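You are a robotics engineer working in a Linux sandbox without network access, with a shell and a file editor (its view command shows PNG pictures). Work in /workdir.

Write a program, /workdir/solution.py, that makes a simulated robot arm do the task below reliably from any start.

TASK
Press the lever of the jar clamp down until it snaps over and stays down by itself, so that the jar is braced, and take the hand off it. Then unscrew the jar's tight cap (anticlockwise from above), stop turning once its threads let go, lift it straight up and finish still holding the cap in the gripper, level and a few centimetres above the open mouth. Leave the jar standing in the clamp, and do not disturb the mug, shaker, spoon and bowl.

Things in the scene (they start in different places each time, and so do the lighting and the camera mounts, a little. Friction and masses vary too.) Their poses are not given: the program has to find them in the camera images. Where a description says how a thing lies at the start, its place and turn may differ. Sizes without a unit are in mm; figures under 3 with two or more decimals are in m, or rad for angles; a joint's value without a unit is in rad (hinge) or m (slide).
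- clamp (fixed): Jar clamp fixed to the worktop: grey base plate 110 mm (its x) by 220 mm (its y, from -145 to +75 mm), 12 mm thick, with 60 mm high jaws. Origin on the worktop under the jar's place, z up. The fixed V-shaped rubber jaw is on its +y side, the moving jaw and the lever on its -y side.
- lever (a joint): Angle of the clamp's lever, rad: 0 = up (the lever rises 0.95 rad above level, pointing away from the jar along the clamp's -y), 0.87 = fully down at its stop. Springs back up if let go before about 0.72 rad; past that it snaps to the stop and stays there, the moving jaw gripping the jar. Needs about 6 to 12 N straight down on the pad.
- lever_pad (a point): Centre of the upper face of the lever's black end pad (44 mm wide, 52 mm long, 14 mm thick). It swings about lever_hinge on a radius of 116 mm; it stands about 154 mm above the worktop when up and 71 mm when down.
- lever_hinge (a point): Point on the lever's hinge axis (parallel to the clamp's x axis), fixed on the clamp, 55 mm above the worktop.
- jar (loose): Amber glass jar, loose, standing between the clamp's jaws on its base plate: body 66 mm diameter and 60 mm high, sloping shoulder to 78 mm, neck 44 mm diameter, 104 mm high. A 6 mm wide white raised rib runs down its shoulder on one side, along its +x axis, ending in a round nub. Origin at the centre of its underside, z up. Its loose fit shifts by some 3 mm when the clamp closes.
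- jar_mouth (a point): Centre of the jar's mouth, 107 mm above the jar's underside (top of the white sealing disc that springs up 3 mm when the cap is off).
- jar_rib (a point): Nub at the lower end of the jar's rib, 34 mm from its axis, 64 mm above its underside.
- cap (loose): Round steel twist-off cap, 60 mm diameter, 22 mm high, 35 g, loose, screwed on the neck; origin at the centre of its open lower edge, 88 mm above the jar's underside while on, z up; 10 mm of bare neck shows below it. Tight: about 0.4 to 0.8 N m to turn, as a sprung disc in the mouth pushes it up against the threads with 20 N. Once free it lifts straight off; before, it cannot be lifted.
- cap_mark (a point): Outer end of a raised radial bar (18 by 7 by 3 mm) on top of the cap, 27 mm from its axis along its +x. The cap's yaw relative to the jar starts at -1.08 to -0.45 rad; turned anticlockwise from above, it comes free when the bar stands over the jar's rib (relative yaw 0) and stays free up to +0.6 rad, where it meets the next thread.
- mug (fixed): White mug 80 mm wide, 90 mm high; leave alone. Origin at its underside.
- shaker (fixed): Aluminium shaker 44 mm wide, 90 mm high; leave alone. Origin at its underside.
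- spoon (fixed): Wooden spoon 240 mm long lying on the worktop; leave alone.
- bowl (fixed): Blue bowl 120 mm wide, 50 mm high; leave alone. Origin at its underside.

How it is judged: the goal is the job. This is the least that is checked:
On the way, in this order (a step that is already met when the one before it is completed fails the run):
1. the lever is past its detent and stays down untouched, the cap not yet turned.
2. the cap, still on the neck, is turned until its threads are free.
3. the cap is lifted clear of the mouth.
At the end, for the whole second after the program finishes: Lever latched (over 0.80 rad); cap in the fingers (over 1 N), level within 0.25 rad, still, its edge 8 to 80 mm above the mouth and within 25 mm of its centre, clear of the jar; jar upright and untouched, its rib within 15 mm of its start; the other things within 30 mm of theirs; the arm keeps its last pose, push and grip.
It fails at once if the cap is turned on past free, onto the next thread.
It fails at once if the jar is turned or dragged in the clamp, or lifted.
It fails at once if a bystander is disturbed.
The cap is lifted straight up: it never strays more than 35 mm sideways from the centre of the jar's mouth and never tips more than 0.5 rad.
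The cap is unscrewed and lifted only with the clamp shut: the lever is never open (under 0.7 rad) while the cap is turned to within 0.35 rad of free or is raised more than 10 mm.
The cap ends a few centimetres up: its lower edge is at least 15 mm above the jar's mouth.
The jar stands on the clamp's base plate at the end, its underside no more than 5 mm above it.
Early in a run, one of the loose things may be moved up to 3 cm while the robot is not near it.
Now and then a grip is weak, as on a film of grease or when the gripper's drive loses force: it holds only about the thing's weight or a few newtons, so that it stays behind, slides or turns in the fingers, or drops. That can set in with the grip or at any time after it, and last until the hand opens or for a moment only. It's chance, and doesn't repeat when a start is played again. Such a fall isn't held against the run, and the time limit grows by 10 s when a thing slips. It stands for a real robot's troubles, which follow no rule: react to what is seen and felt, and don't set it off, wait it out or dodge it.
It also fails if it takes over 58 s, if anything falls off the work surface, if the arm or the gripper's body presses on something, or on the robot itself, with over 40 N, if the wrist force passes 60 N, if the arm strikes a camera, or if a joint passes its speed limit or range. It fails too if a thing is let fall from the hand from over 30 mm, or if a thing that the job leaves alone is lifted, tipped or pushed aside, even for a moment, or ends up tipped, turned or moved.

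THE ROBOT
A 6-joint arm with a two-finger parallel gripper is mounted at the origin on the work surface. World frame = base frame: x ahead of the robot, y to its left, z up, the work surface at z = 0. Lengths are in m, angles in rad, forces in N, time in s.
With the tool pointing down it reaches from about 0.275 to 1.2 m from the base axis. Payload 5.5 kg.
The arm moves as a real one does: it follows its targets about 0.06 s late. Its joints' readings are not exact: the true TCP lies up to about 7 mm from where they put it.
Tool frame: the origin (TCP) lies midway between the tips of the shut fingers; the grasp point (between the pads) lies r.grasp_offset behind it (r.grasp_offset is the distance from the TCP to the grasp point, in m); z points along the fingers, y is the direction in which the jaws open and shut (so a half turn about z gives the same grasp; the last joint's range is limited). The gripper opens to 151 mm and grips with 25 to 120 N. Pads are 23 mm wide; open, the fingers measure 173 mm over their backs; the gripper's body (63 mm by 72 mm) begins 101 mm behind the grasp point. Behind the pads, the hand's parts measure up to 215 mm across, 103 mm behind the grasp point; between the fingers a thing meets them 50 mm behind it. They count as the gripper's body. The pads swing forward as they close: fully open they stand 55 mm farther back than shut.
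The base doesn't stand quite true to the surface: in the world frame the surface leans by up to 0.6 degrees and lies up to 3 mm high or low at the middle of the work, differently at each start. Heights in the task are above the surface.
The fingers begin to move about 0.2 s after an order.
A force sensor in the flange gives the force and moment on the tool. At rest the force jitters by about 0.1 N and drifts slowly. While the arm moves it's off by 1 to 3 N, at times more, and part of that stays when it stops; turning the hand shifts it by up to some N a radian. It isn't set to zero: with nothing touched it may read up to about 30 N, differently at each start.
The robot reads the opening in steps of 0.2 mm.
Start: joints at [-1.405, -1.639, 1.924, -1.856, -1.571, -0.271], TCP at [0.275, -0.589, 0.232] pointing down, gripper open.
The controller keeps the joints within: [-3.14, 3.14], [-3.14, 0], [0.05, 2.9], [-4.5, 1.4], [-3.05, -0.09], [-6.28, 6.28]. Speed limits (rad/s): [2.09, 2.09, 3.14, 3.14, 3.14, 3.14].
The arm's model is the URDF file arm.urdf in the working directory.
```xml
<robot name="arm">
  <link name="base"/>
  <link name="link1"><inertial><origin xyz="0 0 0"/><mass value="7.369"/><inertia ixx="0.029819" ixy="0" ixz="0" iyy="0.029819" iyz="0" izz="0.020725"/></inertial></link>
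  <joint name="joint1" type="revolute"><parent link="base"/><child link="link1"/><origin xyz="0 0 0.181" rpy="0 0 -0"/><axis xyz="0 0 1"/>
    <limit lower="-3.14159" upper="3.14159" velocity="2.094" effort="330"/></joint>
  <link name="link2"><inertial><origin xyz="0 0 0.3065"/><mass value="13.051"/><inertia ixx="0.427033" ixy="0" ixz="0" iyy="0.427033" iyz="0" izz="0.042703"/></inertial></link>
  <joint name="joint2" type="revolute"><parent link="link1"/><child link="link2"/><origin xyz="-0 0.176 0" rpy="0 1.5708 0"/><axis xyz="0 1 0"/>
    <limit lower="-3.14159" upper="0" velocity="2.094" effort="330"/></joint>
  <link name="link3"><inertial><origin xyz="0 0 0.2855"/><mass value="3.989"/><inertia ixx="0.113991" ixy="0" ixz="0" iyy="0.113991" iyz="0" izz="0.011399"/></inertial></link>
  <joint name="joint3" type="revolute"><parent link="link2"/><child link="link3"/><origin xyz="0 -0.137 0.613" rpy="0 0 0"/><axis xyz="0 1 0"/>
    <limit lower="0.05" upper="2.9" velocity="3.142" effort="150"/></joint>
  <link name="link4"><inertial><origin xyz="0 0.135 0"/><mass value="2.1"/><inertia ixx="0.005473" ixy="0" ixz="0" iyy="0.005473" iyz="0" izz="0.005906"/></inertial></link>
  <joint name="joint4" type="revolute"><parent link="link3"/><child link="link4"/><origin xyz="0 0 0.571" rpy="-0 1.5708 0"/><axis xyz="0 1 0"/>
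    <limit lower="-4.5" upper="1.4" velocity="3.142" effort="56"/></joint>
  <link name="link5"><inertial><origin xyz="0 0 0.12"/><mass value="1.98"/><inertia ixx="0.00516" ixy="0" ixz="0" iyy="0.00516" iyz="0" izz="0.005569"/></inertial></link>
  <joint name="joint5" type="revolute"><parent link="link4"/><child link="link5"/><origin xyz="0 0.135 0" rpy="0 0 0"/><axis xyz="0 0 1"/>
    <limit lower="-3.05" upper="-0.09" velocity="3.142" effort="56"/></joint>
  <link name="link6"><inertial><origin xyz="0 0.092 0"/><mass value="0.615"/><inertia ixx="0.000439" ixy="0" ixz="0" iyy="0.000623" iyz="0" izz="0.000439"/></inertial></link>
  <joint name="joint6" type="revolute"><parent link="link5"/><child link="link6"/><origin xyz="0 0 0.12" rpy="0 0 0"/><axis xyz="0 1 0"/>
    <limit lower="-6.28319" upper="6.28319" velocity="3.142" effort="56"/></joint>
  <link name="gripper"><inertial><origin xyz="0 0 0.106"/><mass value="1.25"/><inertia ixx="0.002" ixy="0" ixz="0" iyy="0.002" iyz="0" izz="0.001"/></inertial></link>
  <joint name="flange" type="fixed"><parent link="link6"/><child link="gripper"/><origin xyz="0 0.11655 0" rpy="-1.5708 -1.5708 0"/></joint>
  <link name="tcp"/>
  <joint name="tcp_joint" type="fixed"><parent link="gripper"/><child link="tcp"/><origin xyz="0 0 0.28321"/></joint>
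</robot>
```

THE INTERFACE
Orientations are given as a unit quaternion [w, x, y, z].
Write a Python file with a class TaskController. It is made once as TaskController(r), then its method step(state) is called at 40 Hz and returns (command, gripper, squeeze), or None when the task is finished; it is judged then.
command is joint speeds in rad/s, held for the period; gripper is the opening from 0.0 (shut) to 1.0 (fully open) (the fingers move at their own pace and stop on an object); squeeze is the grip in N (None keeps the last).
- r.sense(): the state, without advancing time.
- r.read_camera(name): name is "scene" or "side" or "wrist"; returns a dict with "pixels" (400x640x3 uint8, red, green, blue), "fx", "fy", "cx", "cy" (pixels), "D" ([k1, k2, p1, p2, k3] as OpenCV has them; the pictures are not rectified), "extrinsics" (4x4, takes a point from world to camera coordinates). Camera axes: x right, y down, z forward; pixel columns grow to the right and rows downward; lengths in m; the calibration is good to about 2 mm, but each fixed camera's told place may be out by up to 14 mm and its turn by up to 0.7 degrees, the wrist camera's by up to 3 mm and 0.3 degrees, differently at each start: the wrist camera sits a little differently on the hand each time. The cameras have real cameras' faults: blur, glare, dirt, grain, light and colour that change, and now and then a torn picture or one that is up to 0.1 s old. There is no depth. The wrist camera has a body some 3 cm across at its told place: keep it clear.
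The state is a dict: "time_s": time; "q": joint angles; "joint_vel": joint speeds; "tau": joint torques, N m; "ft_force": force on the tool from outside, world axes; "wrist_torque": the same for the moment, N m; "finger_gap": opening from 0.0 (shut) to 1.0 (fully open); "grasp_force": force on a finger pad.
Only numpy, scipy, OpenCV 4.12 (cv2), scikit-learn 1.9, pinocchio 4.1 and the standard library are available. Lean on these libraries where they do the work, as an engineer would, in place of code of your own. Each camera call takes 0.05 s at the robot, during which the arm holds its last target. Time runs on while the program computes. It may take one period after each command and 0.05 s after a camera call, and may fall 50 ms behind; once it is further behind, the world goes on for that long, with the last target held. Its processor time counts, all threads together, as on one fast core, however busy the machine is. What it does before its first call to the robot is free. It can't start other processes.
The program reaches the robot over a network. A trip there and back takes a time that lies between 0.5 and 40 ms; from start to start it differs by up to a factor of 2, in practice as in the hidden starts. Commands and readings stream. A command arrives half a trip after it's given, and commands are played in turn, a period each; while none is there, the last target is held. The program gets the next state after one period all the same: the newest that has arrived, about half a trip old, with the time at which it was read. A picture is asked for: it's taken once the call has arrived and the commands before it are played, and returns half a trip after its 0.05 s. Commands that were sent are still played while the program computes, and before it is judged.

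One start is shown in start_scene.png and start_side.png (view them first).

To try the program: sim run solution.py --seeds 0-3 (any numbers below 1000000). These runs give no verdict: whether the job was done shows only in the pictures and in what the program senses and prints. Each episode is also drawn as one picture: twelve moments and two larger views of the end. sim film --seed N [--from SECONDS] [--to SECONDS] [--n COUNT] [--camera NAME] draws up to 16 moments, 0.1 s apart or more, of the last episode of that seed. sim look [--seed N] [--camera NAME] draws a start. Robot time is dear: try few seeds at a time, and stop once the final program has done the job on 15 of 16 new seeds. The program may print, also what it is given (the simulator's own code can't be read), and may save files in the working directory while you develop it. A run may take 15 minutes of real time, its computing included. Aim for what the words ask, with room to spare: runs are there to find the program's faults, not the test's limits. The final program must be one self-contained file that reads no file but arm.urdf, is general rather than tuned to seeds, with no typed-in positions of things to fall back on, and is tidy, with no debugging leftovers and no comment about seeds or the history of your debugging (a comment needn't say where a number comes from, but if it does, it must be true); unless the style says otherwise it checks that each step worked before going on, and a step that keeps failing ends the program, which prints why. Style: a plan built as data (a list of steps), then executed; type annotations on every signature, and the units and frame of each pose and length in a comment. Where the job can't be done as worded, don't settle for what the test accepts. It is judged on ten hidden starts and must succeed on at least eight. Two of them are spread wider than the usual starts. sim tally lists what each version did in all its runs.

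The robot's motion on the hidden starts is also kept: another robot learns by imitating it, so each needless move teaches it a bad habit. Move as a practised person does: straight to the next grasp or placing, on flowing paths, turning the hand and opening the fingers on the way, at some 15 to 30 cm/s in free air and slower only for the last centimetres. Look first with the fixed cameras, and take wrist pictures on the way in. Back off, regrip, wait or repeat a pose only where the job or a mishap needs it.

View /workdir/start_scene.png

View /workdir/start_side.png

```bash
cd /workdir; ls -la; cat arm.urdf | head -50; sim --help; sim run --help; sim look --help; sim film --help; nproc; python -V
```

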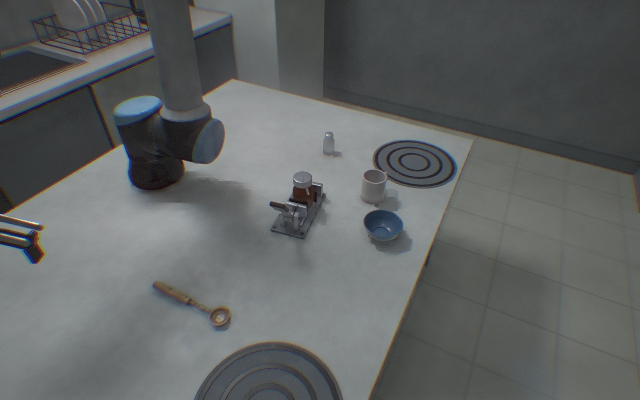

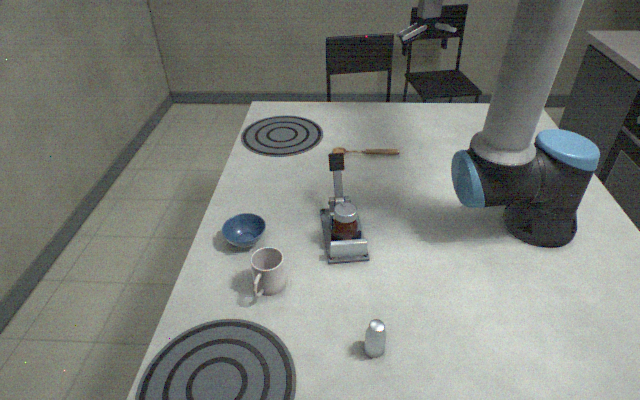

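```text
total 772
drwxr-xr-x  3 agent agent   4096 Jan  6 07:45 .
drwxr-xr-x 23 root  root    4096 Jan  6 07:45 ..
-rw-r--r--  1 agent agent   2863 Jan  1  1970 arm.urdf
drwxr-xr-x  2 agent agent   4096 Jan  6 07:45 pics
-rw-r--r--  1 agent agent 312330 Jan  1  1970 start_scene.png
-rw-r--r--  1 agent agent 458411 Jan  1  1970 start_side.png
<robot name="arm">
  <link name="base"/>
  <link name="link1"><inertial><origin xyz="0 0 0"/><mass value="7.369"/><inertia ixx="0.029819" ixy="0" ixz="0" iyy="0.029819" iyz="0" izz="0.020725"/></inertial></link>
  <joint name="joint1" type="revolute"><parent link="base"/><child link="link1"/><origin xyz="0 0 0.181" rpy="0 0 -0"/><axis xyz="0 0 1"/>
    <limit lower="-3.14159" upper="3.14159" velocity="2.094" effort="330"/></joint>
  <link name="link2"><inertial><origin xyz="0 0 0.3065"/><mass value="13.051"/><inertia ixx="0.427033" ixy="0" ixz="0" iyy="0.427033" iyz="0" izz="0.042703"/></inertial></link>
  <joint name="joint2" type="revolute"><parent link="link1"/><child link="link2"/><origin xyz="-0 0.176 0" rpy="0 1.5708 0"/><axis xyz="0 1 0"/>
    <limit lower="-3.14159" upper="0" velocity="2.094" effort="330"/></joint>
  <link name="link3"><inertial><origin xyz="0 0 0.2855"/><mass value="3.989"/><inertia ixx="0.113991" ixy="0" ixz="0" iyy="0.113991" iyz="0" izz="0.011399"/></inertial></link>
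  <joint name="joint3" type="revolute"><parent link="link2"/><child link="link3"/><origin xyz="0 -0.137 0.613" rpy="0 0 0"/><axis xyz="0 1 0"/>
    <limit lower="0.05" upper="2.9" velocity="3.142" effort="150"/></joint>
  <link name="link4"><inertial><origin xyz="0 0.135 0"/><mass value="2.1"/><inertia ixx="0.005473" ixy="0" ixz="0" iyy="0.005473" iyz="0" izz="0.005906"/></inertial></link>
  <joint name="joint4" type="revolute"><parent link="link3"/><child link="link4"/><origin xyz="0 0 0.571" rpy="-0 1.5708 0"/><axis xyz="0 1 0"/>
    <limit lower="-4.5" upper="1.4" velocity="3.142" effort="56"/></joint>
  <link name="link5"><inertial><origin xyz="0 0 0.12"/><mass value="1.98"/><inertia ixx="0.00516" ixy="0" ixz="0" iyy="0.00516" iyz="0" izz="0.005569"/></inertial></link>
  <joint name="joint5" type="revolute"><parent link="link4"/><child link="link5"/><origin xyz="0 0.135 0" rpy="0 0 0"/><axis xyz="0 0 1"/>
    <limit lower="-3.05" upper="-0.09" velocity="3.142" effort="56"/></joint>
  <link name="link6"><inertial><origin xyz="0 0.092 0"/><mass value="0.615"/><inertia ixx="0.000439" ixy="0" ixz="0" iyy="0.000623" iyz="0" izz="0.000439"/></inertial></link>
  <joint name="joint6" type="revolute"><parent link="link5"/><child link="link6"/><origin xyz="0 0 0.12" rpy="0 0 0"/><axis xyz="0 1 0"/>
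    <limit lower="-6.28319" upper="6.28319" velocity="3.142" effort="56"/></joint>
  <link name="gripper"><inertial><origin xyz="0 0 0.106"/><mass value="1.25"/><inertia ixx="0.002" ixy="0" ixz="0" iyy="0.002" iyz="0" izz="0.001"/></inertial></link>
  <joint name="flange" type="fixed"><parent link="link6"/><child link="gripper"/><origin xyz="0 0.11655 0" rpy="-1.5708 -1.5708 0"/></joint>
  <link name="tcp"/>
  <joint name="tcp_joint" type="fixed"><parent link="gripper"/><child link="tcp"/><origin xyz="0 0 0.28321"/></joint>
</robot>usage: sim [-h] {run,look,film,tally} ...

positional arguments:
  {run,look,film,tally}

options:
  -h, --help            show this help message and exit
usage: sim run [-h] [--seeds SEEDS] [--film] program

positional arguments:
  program

options:
  -h, --help     show this help message and exit
  --seeds SEEDS
  --film
usage: sim look [-h] [--seed SEED] [--camera CAMERA]

options:
  -h, --help       show this help message and exit
  --seed SEED
  --camera CAMERA
usage: sim film [-h] [--seed SEED] [--from START] [--to STOP] [--n N]
                [--camera CAMERA]

options:
  -h, --help       show this help message and exit
  --seed SEED
  --from START
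  --to STOP
  --n N
  --camera CAMERA
4
Python 3.13.15
```

```bash
cd /workdir; for s in 0 1 2 3; do sim look --seed $s; done; sim look --seed 0 --camera wrist; ls -la pics; sim tally
```

```text
picture: /workdir/pics/look_1.png
picture: /workdir/pics/look_2.png
picture: /workdir/pics/look_3.png
picture: /workdir/pics/look_4.png
picture: /workdir/pics/look_5.png
total 1640
drwxr-xr-x 2 agent agent   4096 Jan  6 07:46 .
drwxr-xr-x 3 agent agent   4096 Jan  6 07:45 ..
-rw-r--r-- 1 agent agent 446727 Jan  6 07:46 look_1.png
-rw-r--r-- 1 agent agent 308502 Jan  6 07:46 look_2.png
-rw-r--r-- 1 agent agent 313358 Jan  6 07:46 look_3.png
-rw-r--r-- 1 agent agent 307436 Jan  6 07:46 look_4.png
-rw-r--r-- 1 agent agent 280373 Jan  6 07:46 look_5.png
no runs yet
```

```bash
cd /workdir; python -c "
import cv2,numpy as np
im=[cv2.imread(f'pics/look_{i}.png') for i in range(1,6)]
print([i.shape for i in im])
cv2.imwrite('m.png',np.vstack([np.hstack(im[:2]),np.hstack(im[2:4]),np.hstack([im[4],im[4]*0])]))"
```

View /workdir/m.png

```text
[(400, 640, 3), (400, 640, 3), (400, 640, 3), (400, 640, 3), (400, 640, 3)]
```

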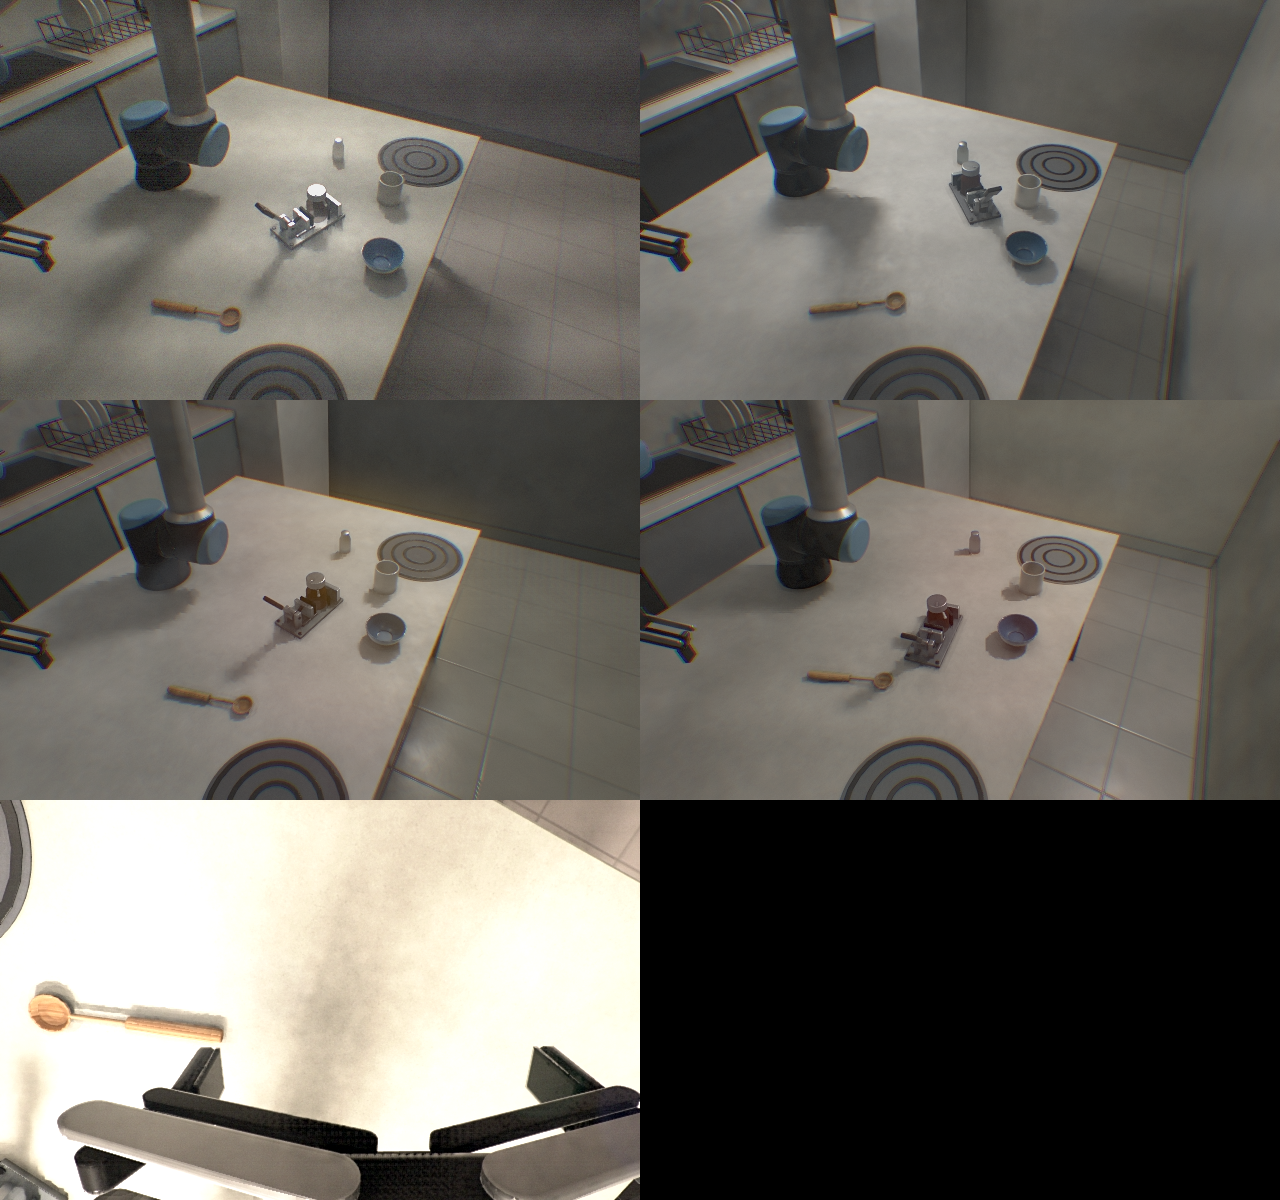

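```bash
cd /workdir; mkdir -p data; cat > probe0.py <<'E'
import pickle, time, os, numpy as np
class TaskController:
    def __init__(s, r):
        s.r=r
        print([a for a in dir(r) if not a.startswith('_')], r.grasp_offset)
    def step(s, st):
        d={n:s.r.read_camera(n) for n in ('scene','side','wrist')}
        d['st']=st
        k=len([f for f in os.listdir('/workdir/data') if f.startswith('s_')])
        pickle.dump(d,open(f'/workdir/data/s_{time.time_ns()}.pkl','wb'))
        np.set_printoptions(precision=4,suppress=True)
        if k<1:
            print(st)
            for n in ('scene','side','wrist'):
                print(n,{a:b for a,b in d[n].items() if a!='pixels'}, np.linalg.inv(d[n]['extrinsics'])[:3,3])
        return None
E
time sim run probe0.py --seeds 0-11; ls data
```

```text
seed 0: ran (1.49 s)
  peaks (forces smoothed over 0.04 s; joint_speed as a share of its limit): {'wrist_N': 0.03, 'joint_speed': 0.0}
  printed:
    ['IKError', 'grasp_offset', 'read_camera', 'sense'] 0.018
seed 1: ran (1.48 s)
  peaks (forces smoothed over 0.04 s; joint_speed as a share of its limit): {'wrist_N': 0.03, 'joint_speed': 0.0}
  printed:
    ['IKError', 'grasp_offset', 'read_camera', 'sense'] 0.018
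seed 2: ran (1.48 s)
  peaks (forces smoothed over 0.04 s; joint_speed as a share of its limit): {'wrist_N': 0.04, 'joint_speed': 0.0}
  printed:
    ['IKError', 'grasp_offset', 'read_camera', 'sense'] 0.018
    {'time_s': 0.0, 'q': array([-1.405 , -1.6387,  1.9242, -1.8563, -1.5708, -0.271 ]), 'joint_vel': array([-0.0007, -0.0002, -0.0004,  0.0009, -0.0005, -0.0007]), 'tau': array([ -0.3059, -39.8936, -47.3372,  -4.5875,  -0.0161,  -0.0256]), 'ft_force': array([ -0.466 ,  -4.2015, -16.8965]), 'wrist_torque': array([ 0.1202, -0.247 ,  0.0588]), 'grasp_force': 0.0, 'finger_gap': 1.0005106100795755}
    scene {'fx': 385.01666666666665, 'fy': 385.1333333333334, 'cx': 322.5444444444445, 'cy': 201.2722222222222, 'D': array([ 0.0059, -0.0444, -0.0001, -0.0001,  0.03  ]), 'extrinsics': array([[ 0.8874,  0.4607, -0.0134, -0.5811],
           [ 0.2966, -0.5931, -0.7485, -0.0916],
           [-0.3528,  0.6603, -0.663 ,  1.4057],
           [ 0.    ,  0.    ,  0.    ,  1.    ]])} [ 1.0389 -0.7147  0.8555]
    side {'fx': 427.825, 'fy': 427.825, 'cx': 318.41, 'cy': 199.84, 'D': array([0., 0., 0., 0., 0.]), 'extrinsics': array([[-0.992 , -0.126 , -0.0033,  0.6615],
           [-0.074 ,  0.6034, -0.794 ,  0.1155],
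           [ 0.1021, -0.7874, -0.6079,  1.2055],
           [ 0.    ,  0.    ,  0.    ,  1.    ]])} [0.5417 0.9629 0.8268]
    wrist {'fx': 387.35, 'fy': 386.82, 'cx': 329.25, 'cy': 203.15, 'D': array([-0.0568,  0.0683, -0.0002,  0.0008, -0.0218]), 'extrinsics': array([[-0.9061, -0.423 ,  0.0006,  0.0211],
           [-0.3974,  0.8517,  0.3416,  0.5423],
           [-0.145 ,  0.3093, -0.9398,  0.6817],
           [ 0.    ,  0.    ,  0.    ,  1.    ]])} [ 0.3335 -0.6638  0.4554]
seed 3: ran (1.48 s)
  peaks (forces smoothed over 0.04 s; joint_speed as a share of its limit): {'wrist_N': 0.05, 'joint_speed': 0.0}
  printed:
    ['IKError', 'grasp_offset', 'read_camera', 'sense'] 0.018
seed 4: ran (1.48 s)
  peaks (forces smoothed over 0.04 s; joint_speed as a share of its limit): {'wrist_N': 0.03, 'joint_speed': 0.0}
  printed:
    ['IKError', 'grasp_offset', 'read_camera', 'sense'] 0.018
seed 5: ran (1.49 s)
  peaks (forces smoothed over 0.04 s; joint_speed as a share of its limit): {'wrist_N': 0.04, 'joint_speed': 0.0}
  printed:
    ['IKError', 'grasp_offset', 'read_camera', 'sense'] 0.018
seed 6: ran (1.48 s)
  peaks (forces smoothed over 0.04 s; joint_speed as a share of its limit): {'wrist_N': 0.05, 'joint_speed': 0.0}
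  printed:
    ['IKError', 'grasp_offset', 'read_camera', 'sense'] 0.018
seed 7: ran (1.48 s)
  peaks (forces smoothed over 0.04 s; joint_speed as a share of its limit): {'wrist_N': 0.04, 'joint_speed': 0.0}
  printed:
    ['IKError', 'grasp_offset', 'read_camera', 'sense'] 0.018
seed 8: ran (1.47 s)
  peaks (forces smoothed over 0.04 s; joint_speed as a share of its limit): {'wrist_N': 0.04, 'joint_speed': 0.0}
  printed:
    ['IKError', 'grasp_offset', 'read_camera', 'sense'] 0.018
seed 9: ran (1.49 s)
  peaks (forces smoothed over 0.04 s; joint_speed as a share of its limit): {'wrist_N': 0.04, 'joint_speed': 0.0}
  printed:
    ['IKError', 'grasp_offset', 'read_camera', 'sense'] 0.018
seed 10: ran (1.49 s)
  peaks (forces smoothed over 0.04 s; joint_speed as a share of its limit): {'wrist_N': 0.03, 'joint_speed': 0.0}
  printed:
    ['IKError', 'grasp_offset', 'read_camera', 'sense'] 0.018
seed 11: ran (1.49 s)
  peaks (forces smoothed over 0.04 s; joint_speed as a share of its limit): {'wrist_N': 0.03, 'joint_speed': 0.0}
  printed:
    ['IKError', 'grasp_offset', 'read_camera', 'sense'] 0.018
12 run
s_1799221609959897160.pkl
s_1799221610082297633.pkl
s_1799221610251758555.pkl
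s_1799221610290901203.pkl
s_1799221614239251747.pkl
s_1799221614539662985.pkl
s_1799221614562806129.pkl
s_1799221614710352619.pkl
s_1799221618431052393.pkl
s_1799221618599469464.pkl
s_1799221619112134428.pkl
s_1799221619158833248.pkl

real	0m13.013s
user	0m0.025s
sys	0m0.013s
```

```bash
cd /workdir; cat > lib0.py <<'E'
import pickle,glob,cv2,numpy as np, pinocchio as pin
np.set_printoptions(precision=4,suppress=True,linewidth=150)
def load(p): return [pickle.load(open(f,'rb')) for f in sorted(glob.glob(p))]
def proj(c,P):
    P=np.atleast_2d(np.array(P,float));E=c['extrinsics']
    K=np.array([[c['fx'],0,c['cx']],[0,c['fy'],c['cy']],[0,0,1]])
    return cv2.projectPoints(P@E[:3,:3].T+E[:3,3],np.zeros(3),np.zeros(3),K,np.array(c['D'],float))[0][:,0]
model=pin.buildModelFromUrdf('/workdir/arm.urdf');data=model.createData();F=model.getFrameId('tcp')
def fk(q):
    pin.framesForwardKinematics(model,data,np.array(q));return data.oMf[F].homogeneous.copy()
E
python -c "
from lib0 import *
D=load('data/s_*')
rows=[]
for d in D:
    r=[]
    for n in ('scene','side'):
        u,v=proj(d[n],[.6,0,.05])[0].astype(int)
        r.append(cv2.resize(d[n]['pixels'][v-65:v+65,u-80:u+80,::-1],None,fx=2.5,fy=2.5,interpolation=cv2.INTER_CUBIC))
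    rows.append(np.hstack(r))
    T=fk(d['st']['q']); print((np.linalg.inv(T)@np.linalg.inv(d['wrist']['extrinsics']))[:3].ravel())
print(T)
cv2.imwrite('m.png',np.vstack([np.hstack(rows[i:i+2]) for i in range(0,12,2)]))
"
```

View /workdir/m.png

```text
[-0.     -0.9398 -0.3416  0.0926  1.     -0.0002  0.0005 -0.0214 -0.0006 -0.3416  0.9398 -0.2234]
[-0.     -0.9398 -0.3416  0.0926  1.     -0.0002  0.0005 -0.0214 -0.0006 -0.3416  0.9398 -0.2234]
[-0.     -0.9398 -0.3416  0.0926  1.     -0.0002  0.0005 -0.0214 -0.0006 -0.3416  0.9398 -0.2234]
[-0.     -0.9398 -0.3416  0.0926  1.     -0.0002  0.0005 -0.0214 -0.0006 -0.3416  0.9398 -0.2234]
[-0.     -0.9398 -0.3416  0.0926  1.     -0.0002  0.0005 -0.0214 -0.0006 -0.3416  0.9398 -0.2234]
[-0.     -0.9398 -0.3416  0.0926  1.     -0.0002  0.0005 -0.0214 -0.0006 -0.3416  0.9398 -0.2234]
[-0.0001 -0.9398 -0.3416  0.0926  1.     -0.0002  0.0005 -0.0214 -0.0006 -0.3416  0.9398 -0.2234]
[-0.     -0.9398 -0.3416  0.0926  1.     -0.0002  0.0005 -0.0214 -0.0006 -0.3416  0.9398 -0.2234]
[-0.     -0.9398 -0.3416  0.0926  1.     -0.0002  0.0005 -0.0214 -0.0006 -0.3416  0.9398 -0.2234]
[-0.     -0.9398 -0.3416  0.0926  1.     -0.0002  0.0005 -0.0214 -0.0006 -0.3416  0.9398 -0.2234]
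[-0.     -0.9398 -0.3417  0.0926  1.     -0.0002  0.0005 -0.0214 -0.0006 -0.3417  0.9398 -0.2234]
[-0.     -0.9398 -0.3416  0.0926  1.     -0.0002  0.0005 -0.0214 -0.0006 -0.3416  0.9398 -0.2234]
[[ 0.423  -0.9061 -0.      0.275 ]
 [-0.9061 -0.423   0.     -0.589 ]
 [-0.     -0.     -1.      0.232 ]
 [ 0.      0.      0.      1.    ]]
```

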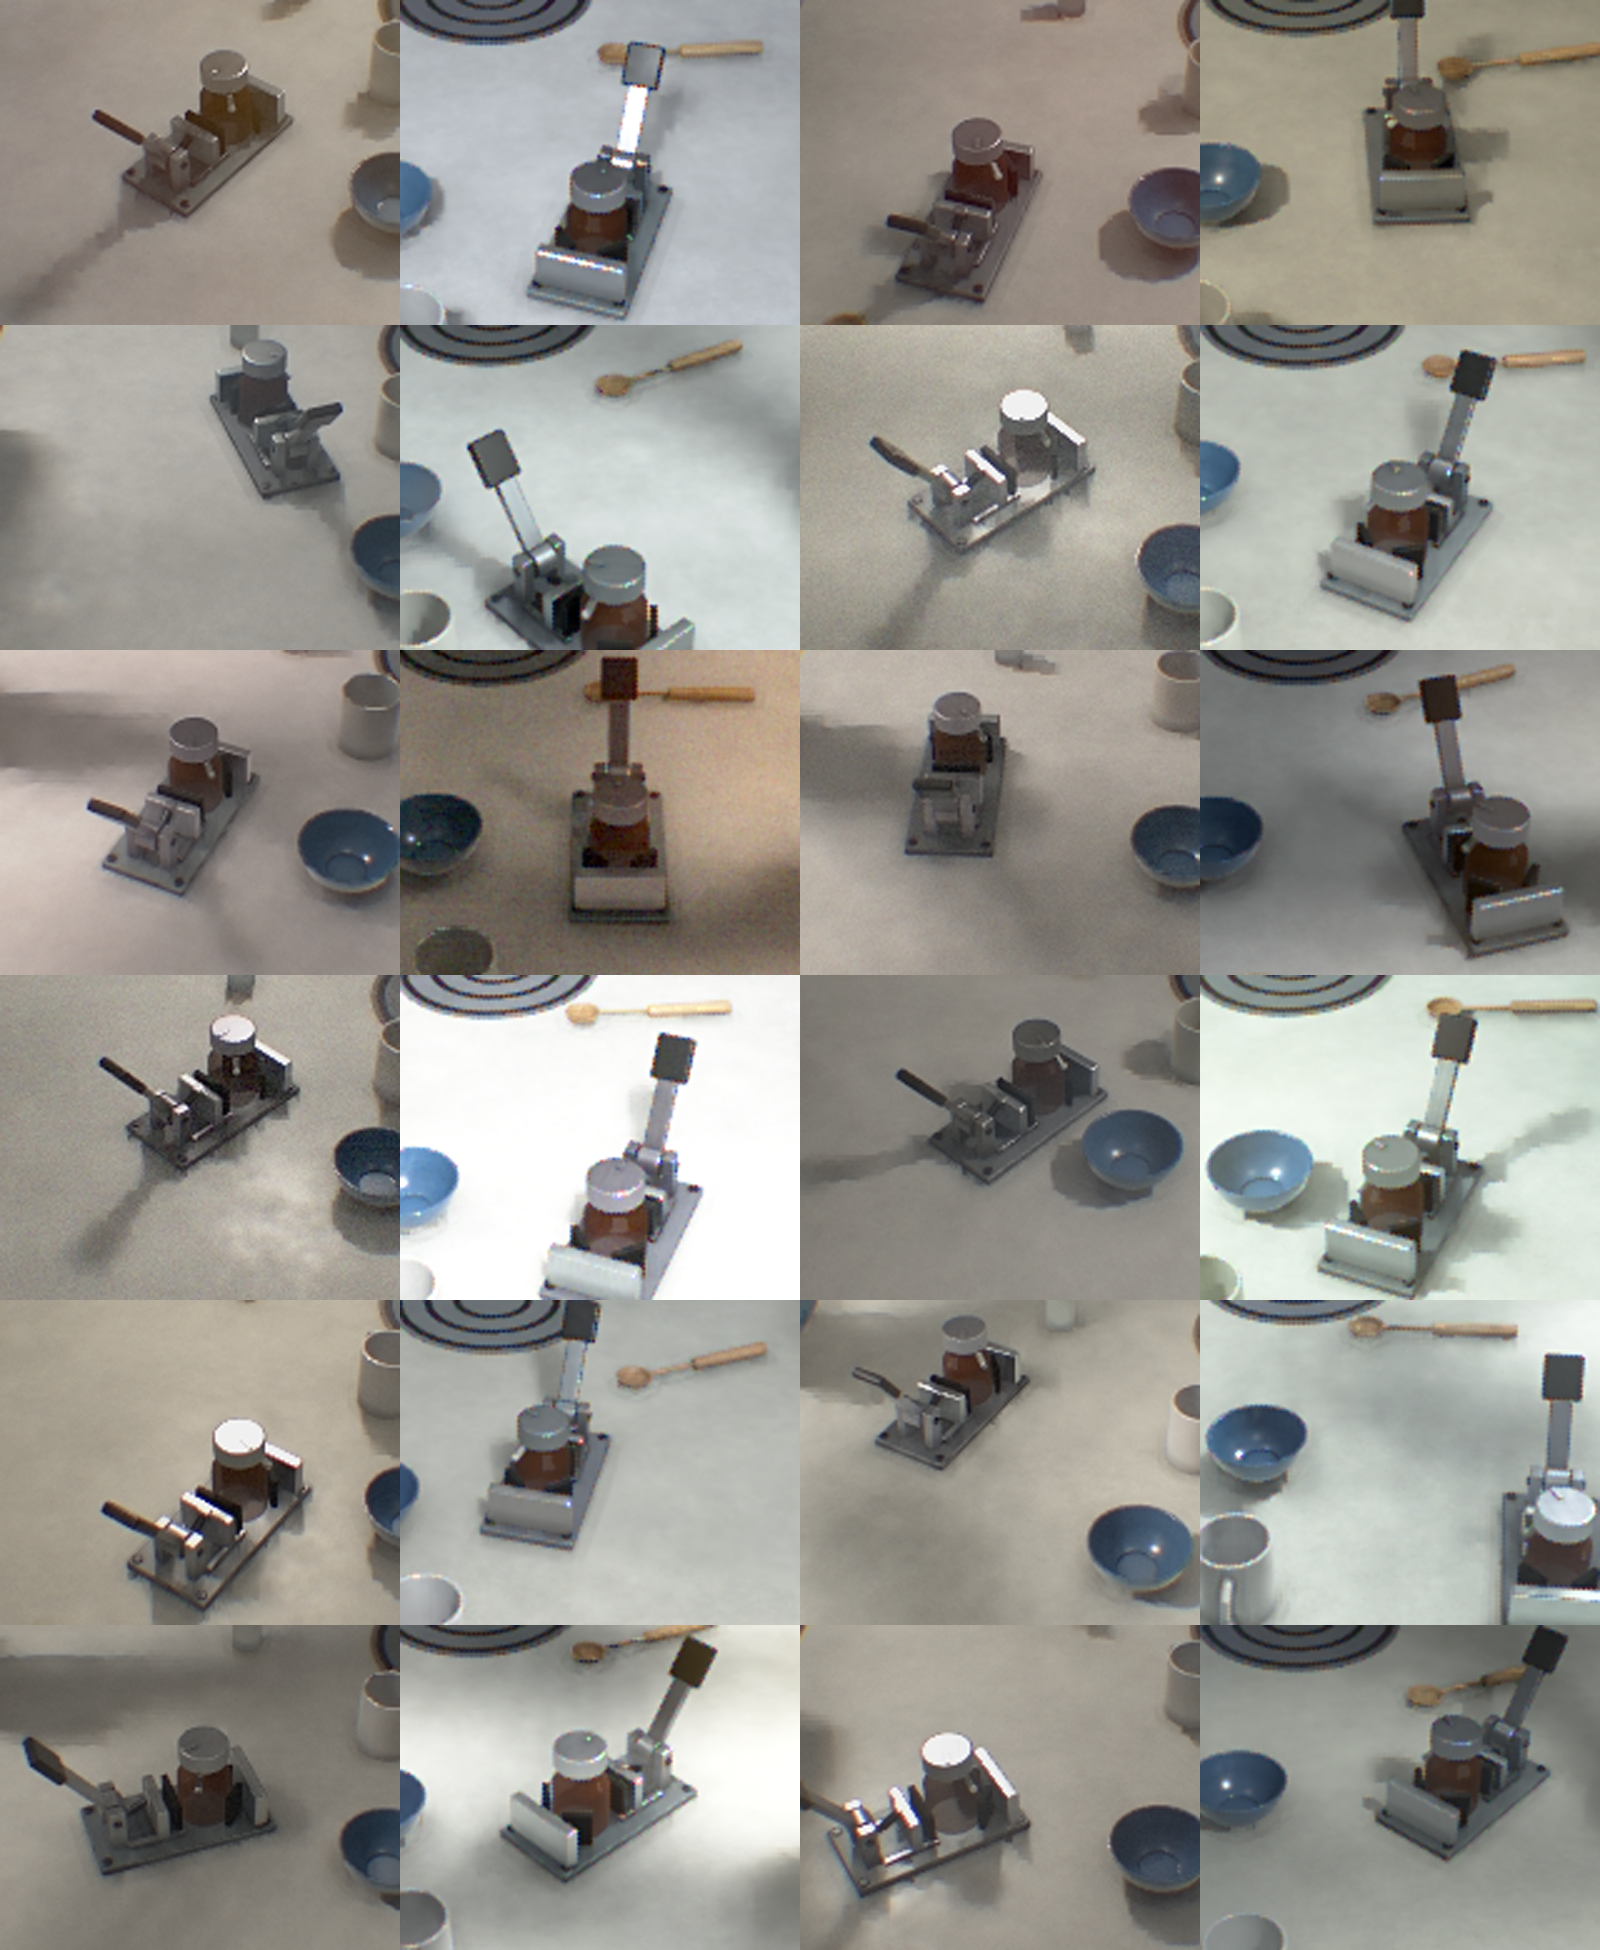

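```bash
cd /workdir; cat >> lib0.py <<'E'
def back(c,uv,z):
    K=np.array([[c['fx'],0,c['cx']],[0,c['fy'],c['cy']],[0,0,1]])
    p=cv2.undistortPoints(np.array(uv,float).reshape(-1,1,2),K,np.array(c['D'],float))[:,0]
    T=np.linalg.inv(c['extrinsics']);d=np.c_[p,np.ones(len(p))]@T[:3,:3].T
    return T[:3,3]+d*((z-T[2,3])/d[:,2])[:,None]
E
python -c "
from lib0 import *
D=load('data/s_*'); c=D[3]['scene']
print(back(c,[[316,190]],.122),back(c,[[266,211]],.15),back(c,[[271,232],[290,248],[345,215]],.012))
"
```

```text
[[0.5882 0.0767 0.122 ]] [[ 0.5233 -0.0982  0.15  ]] [[ 0.4966 -0.0534  0.012 ]
 [ 0.5837 -0.0833  0.012 ]
 [ 0.6699  0.1236  0.012 ]]
```

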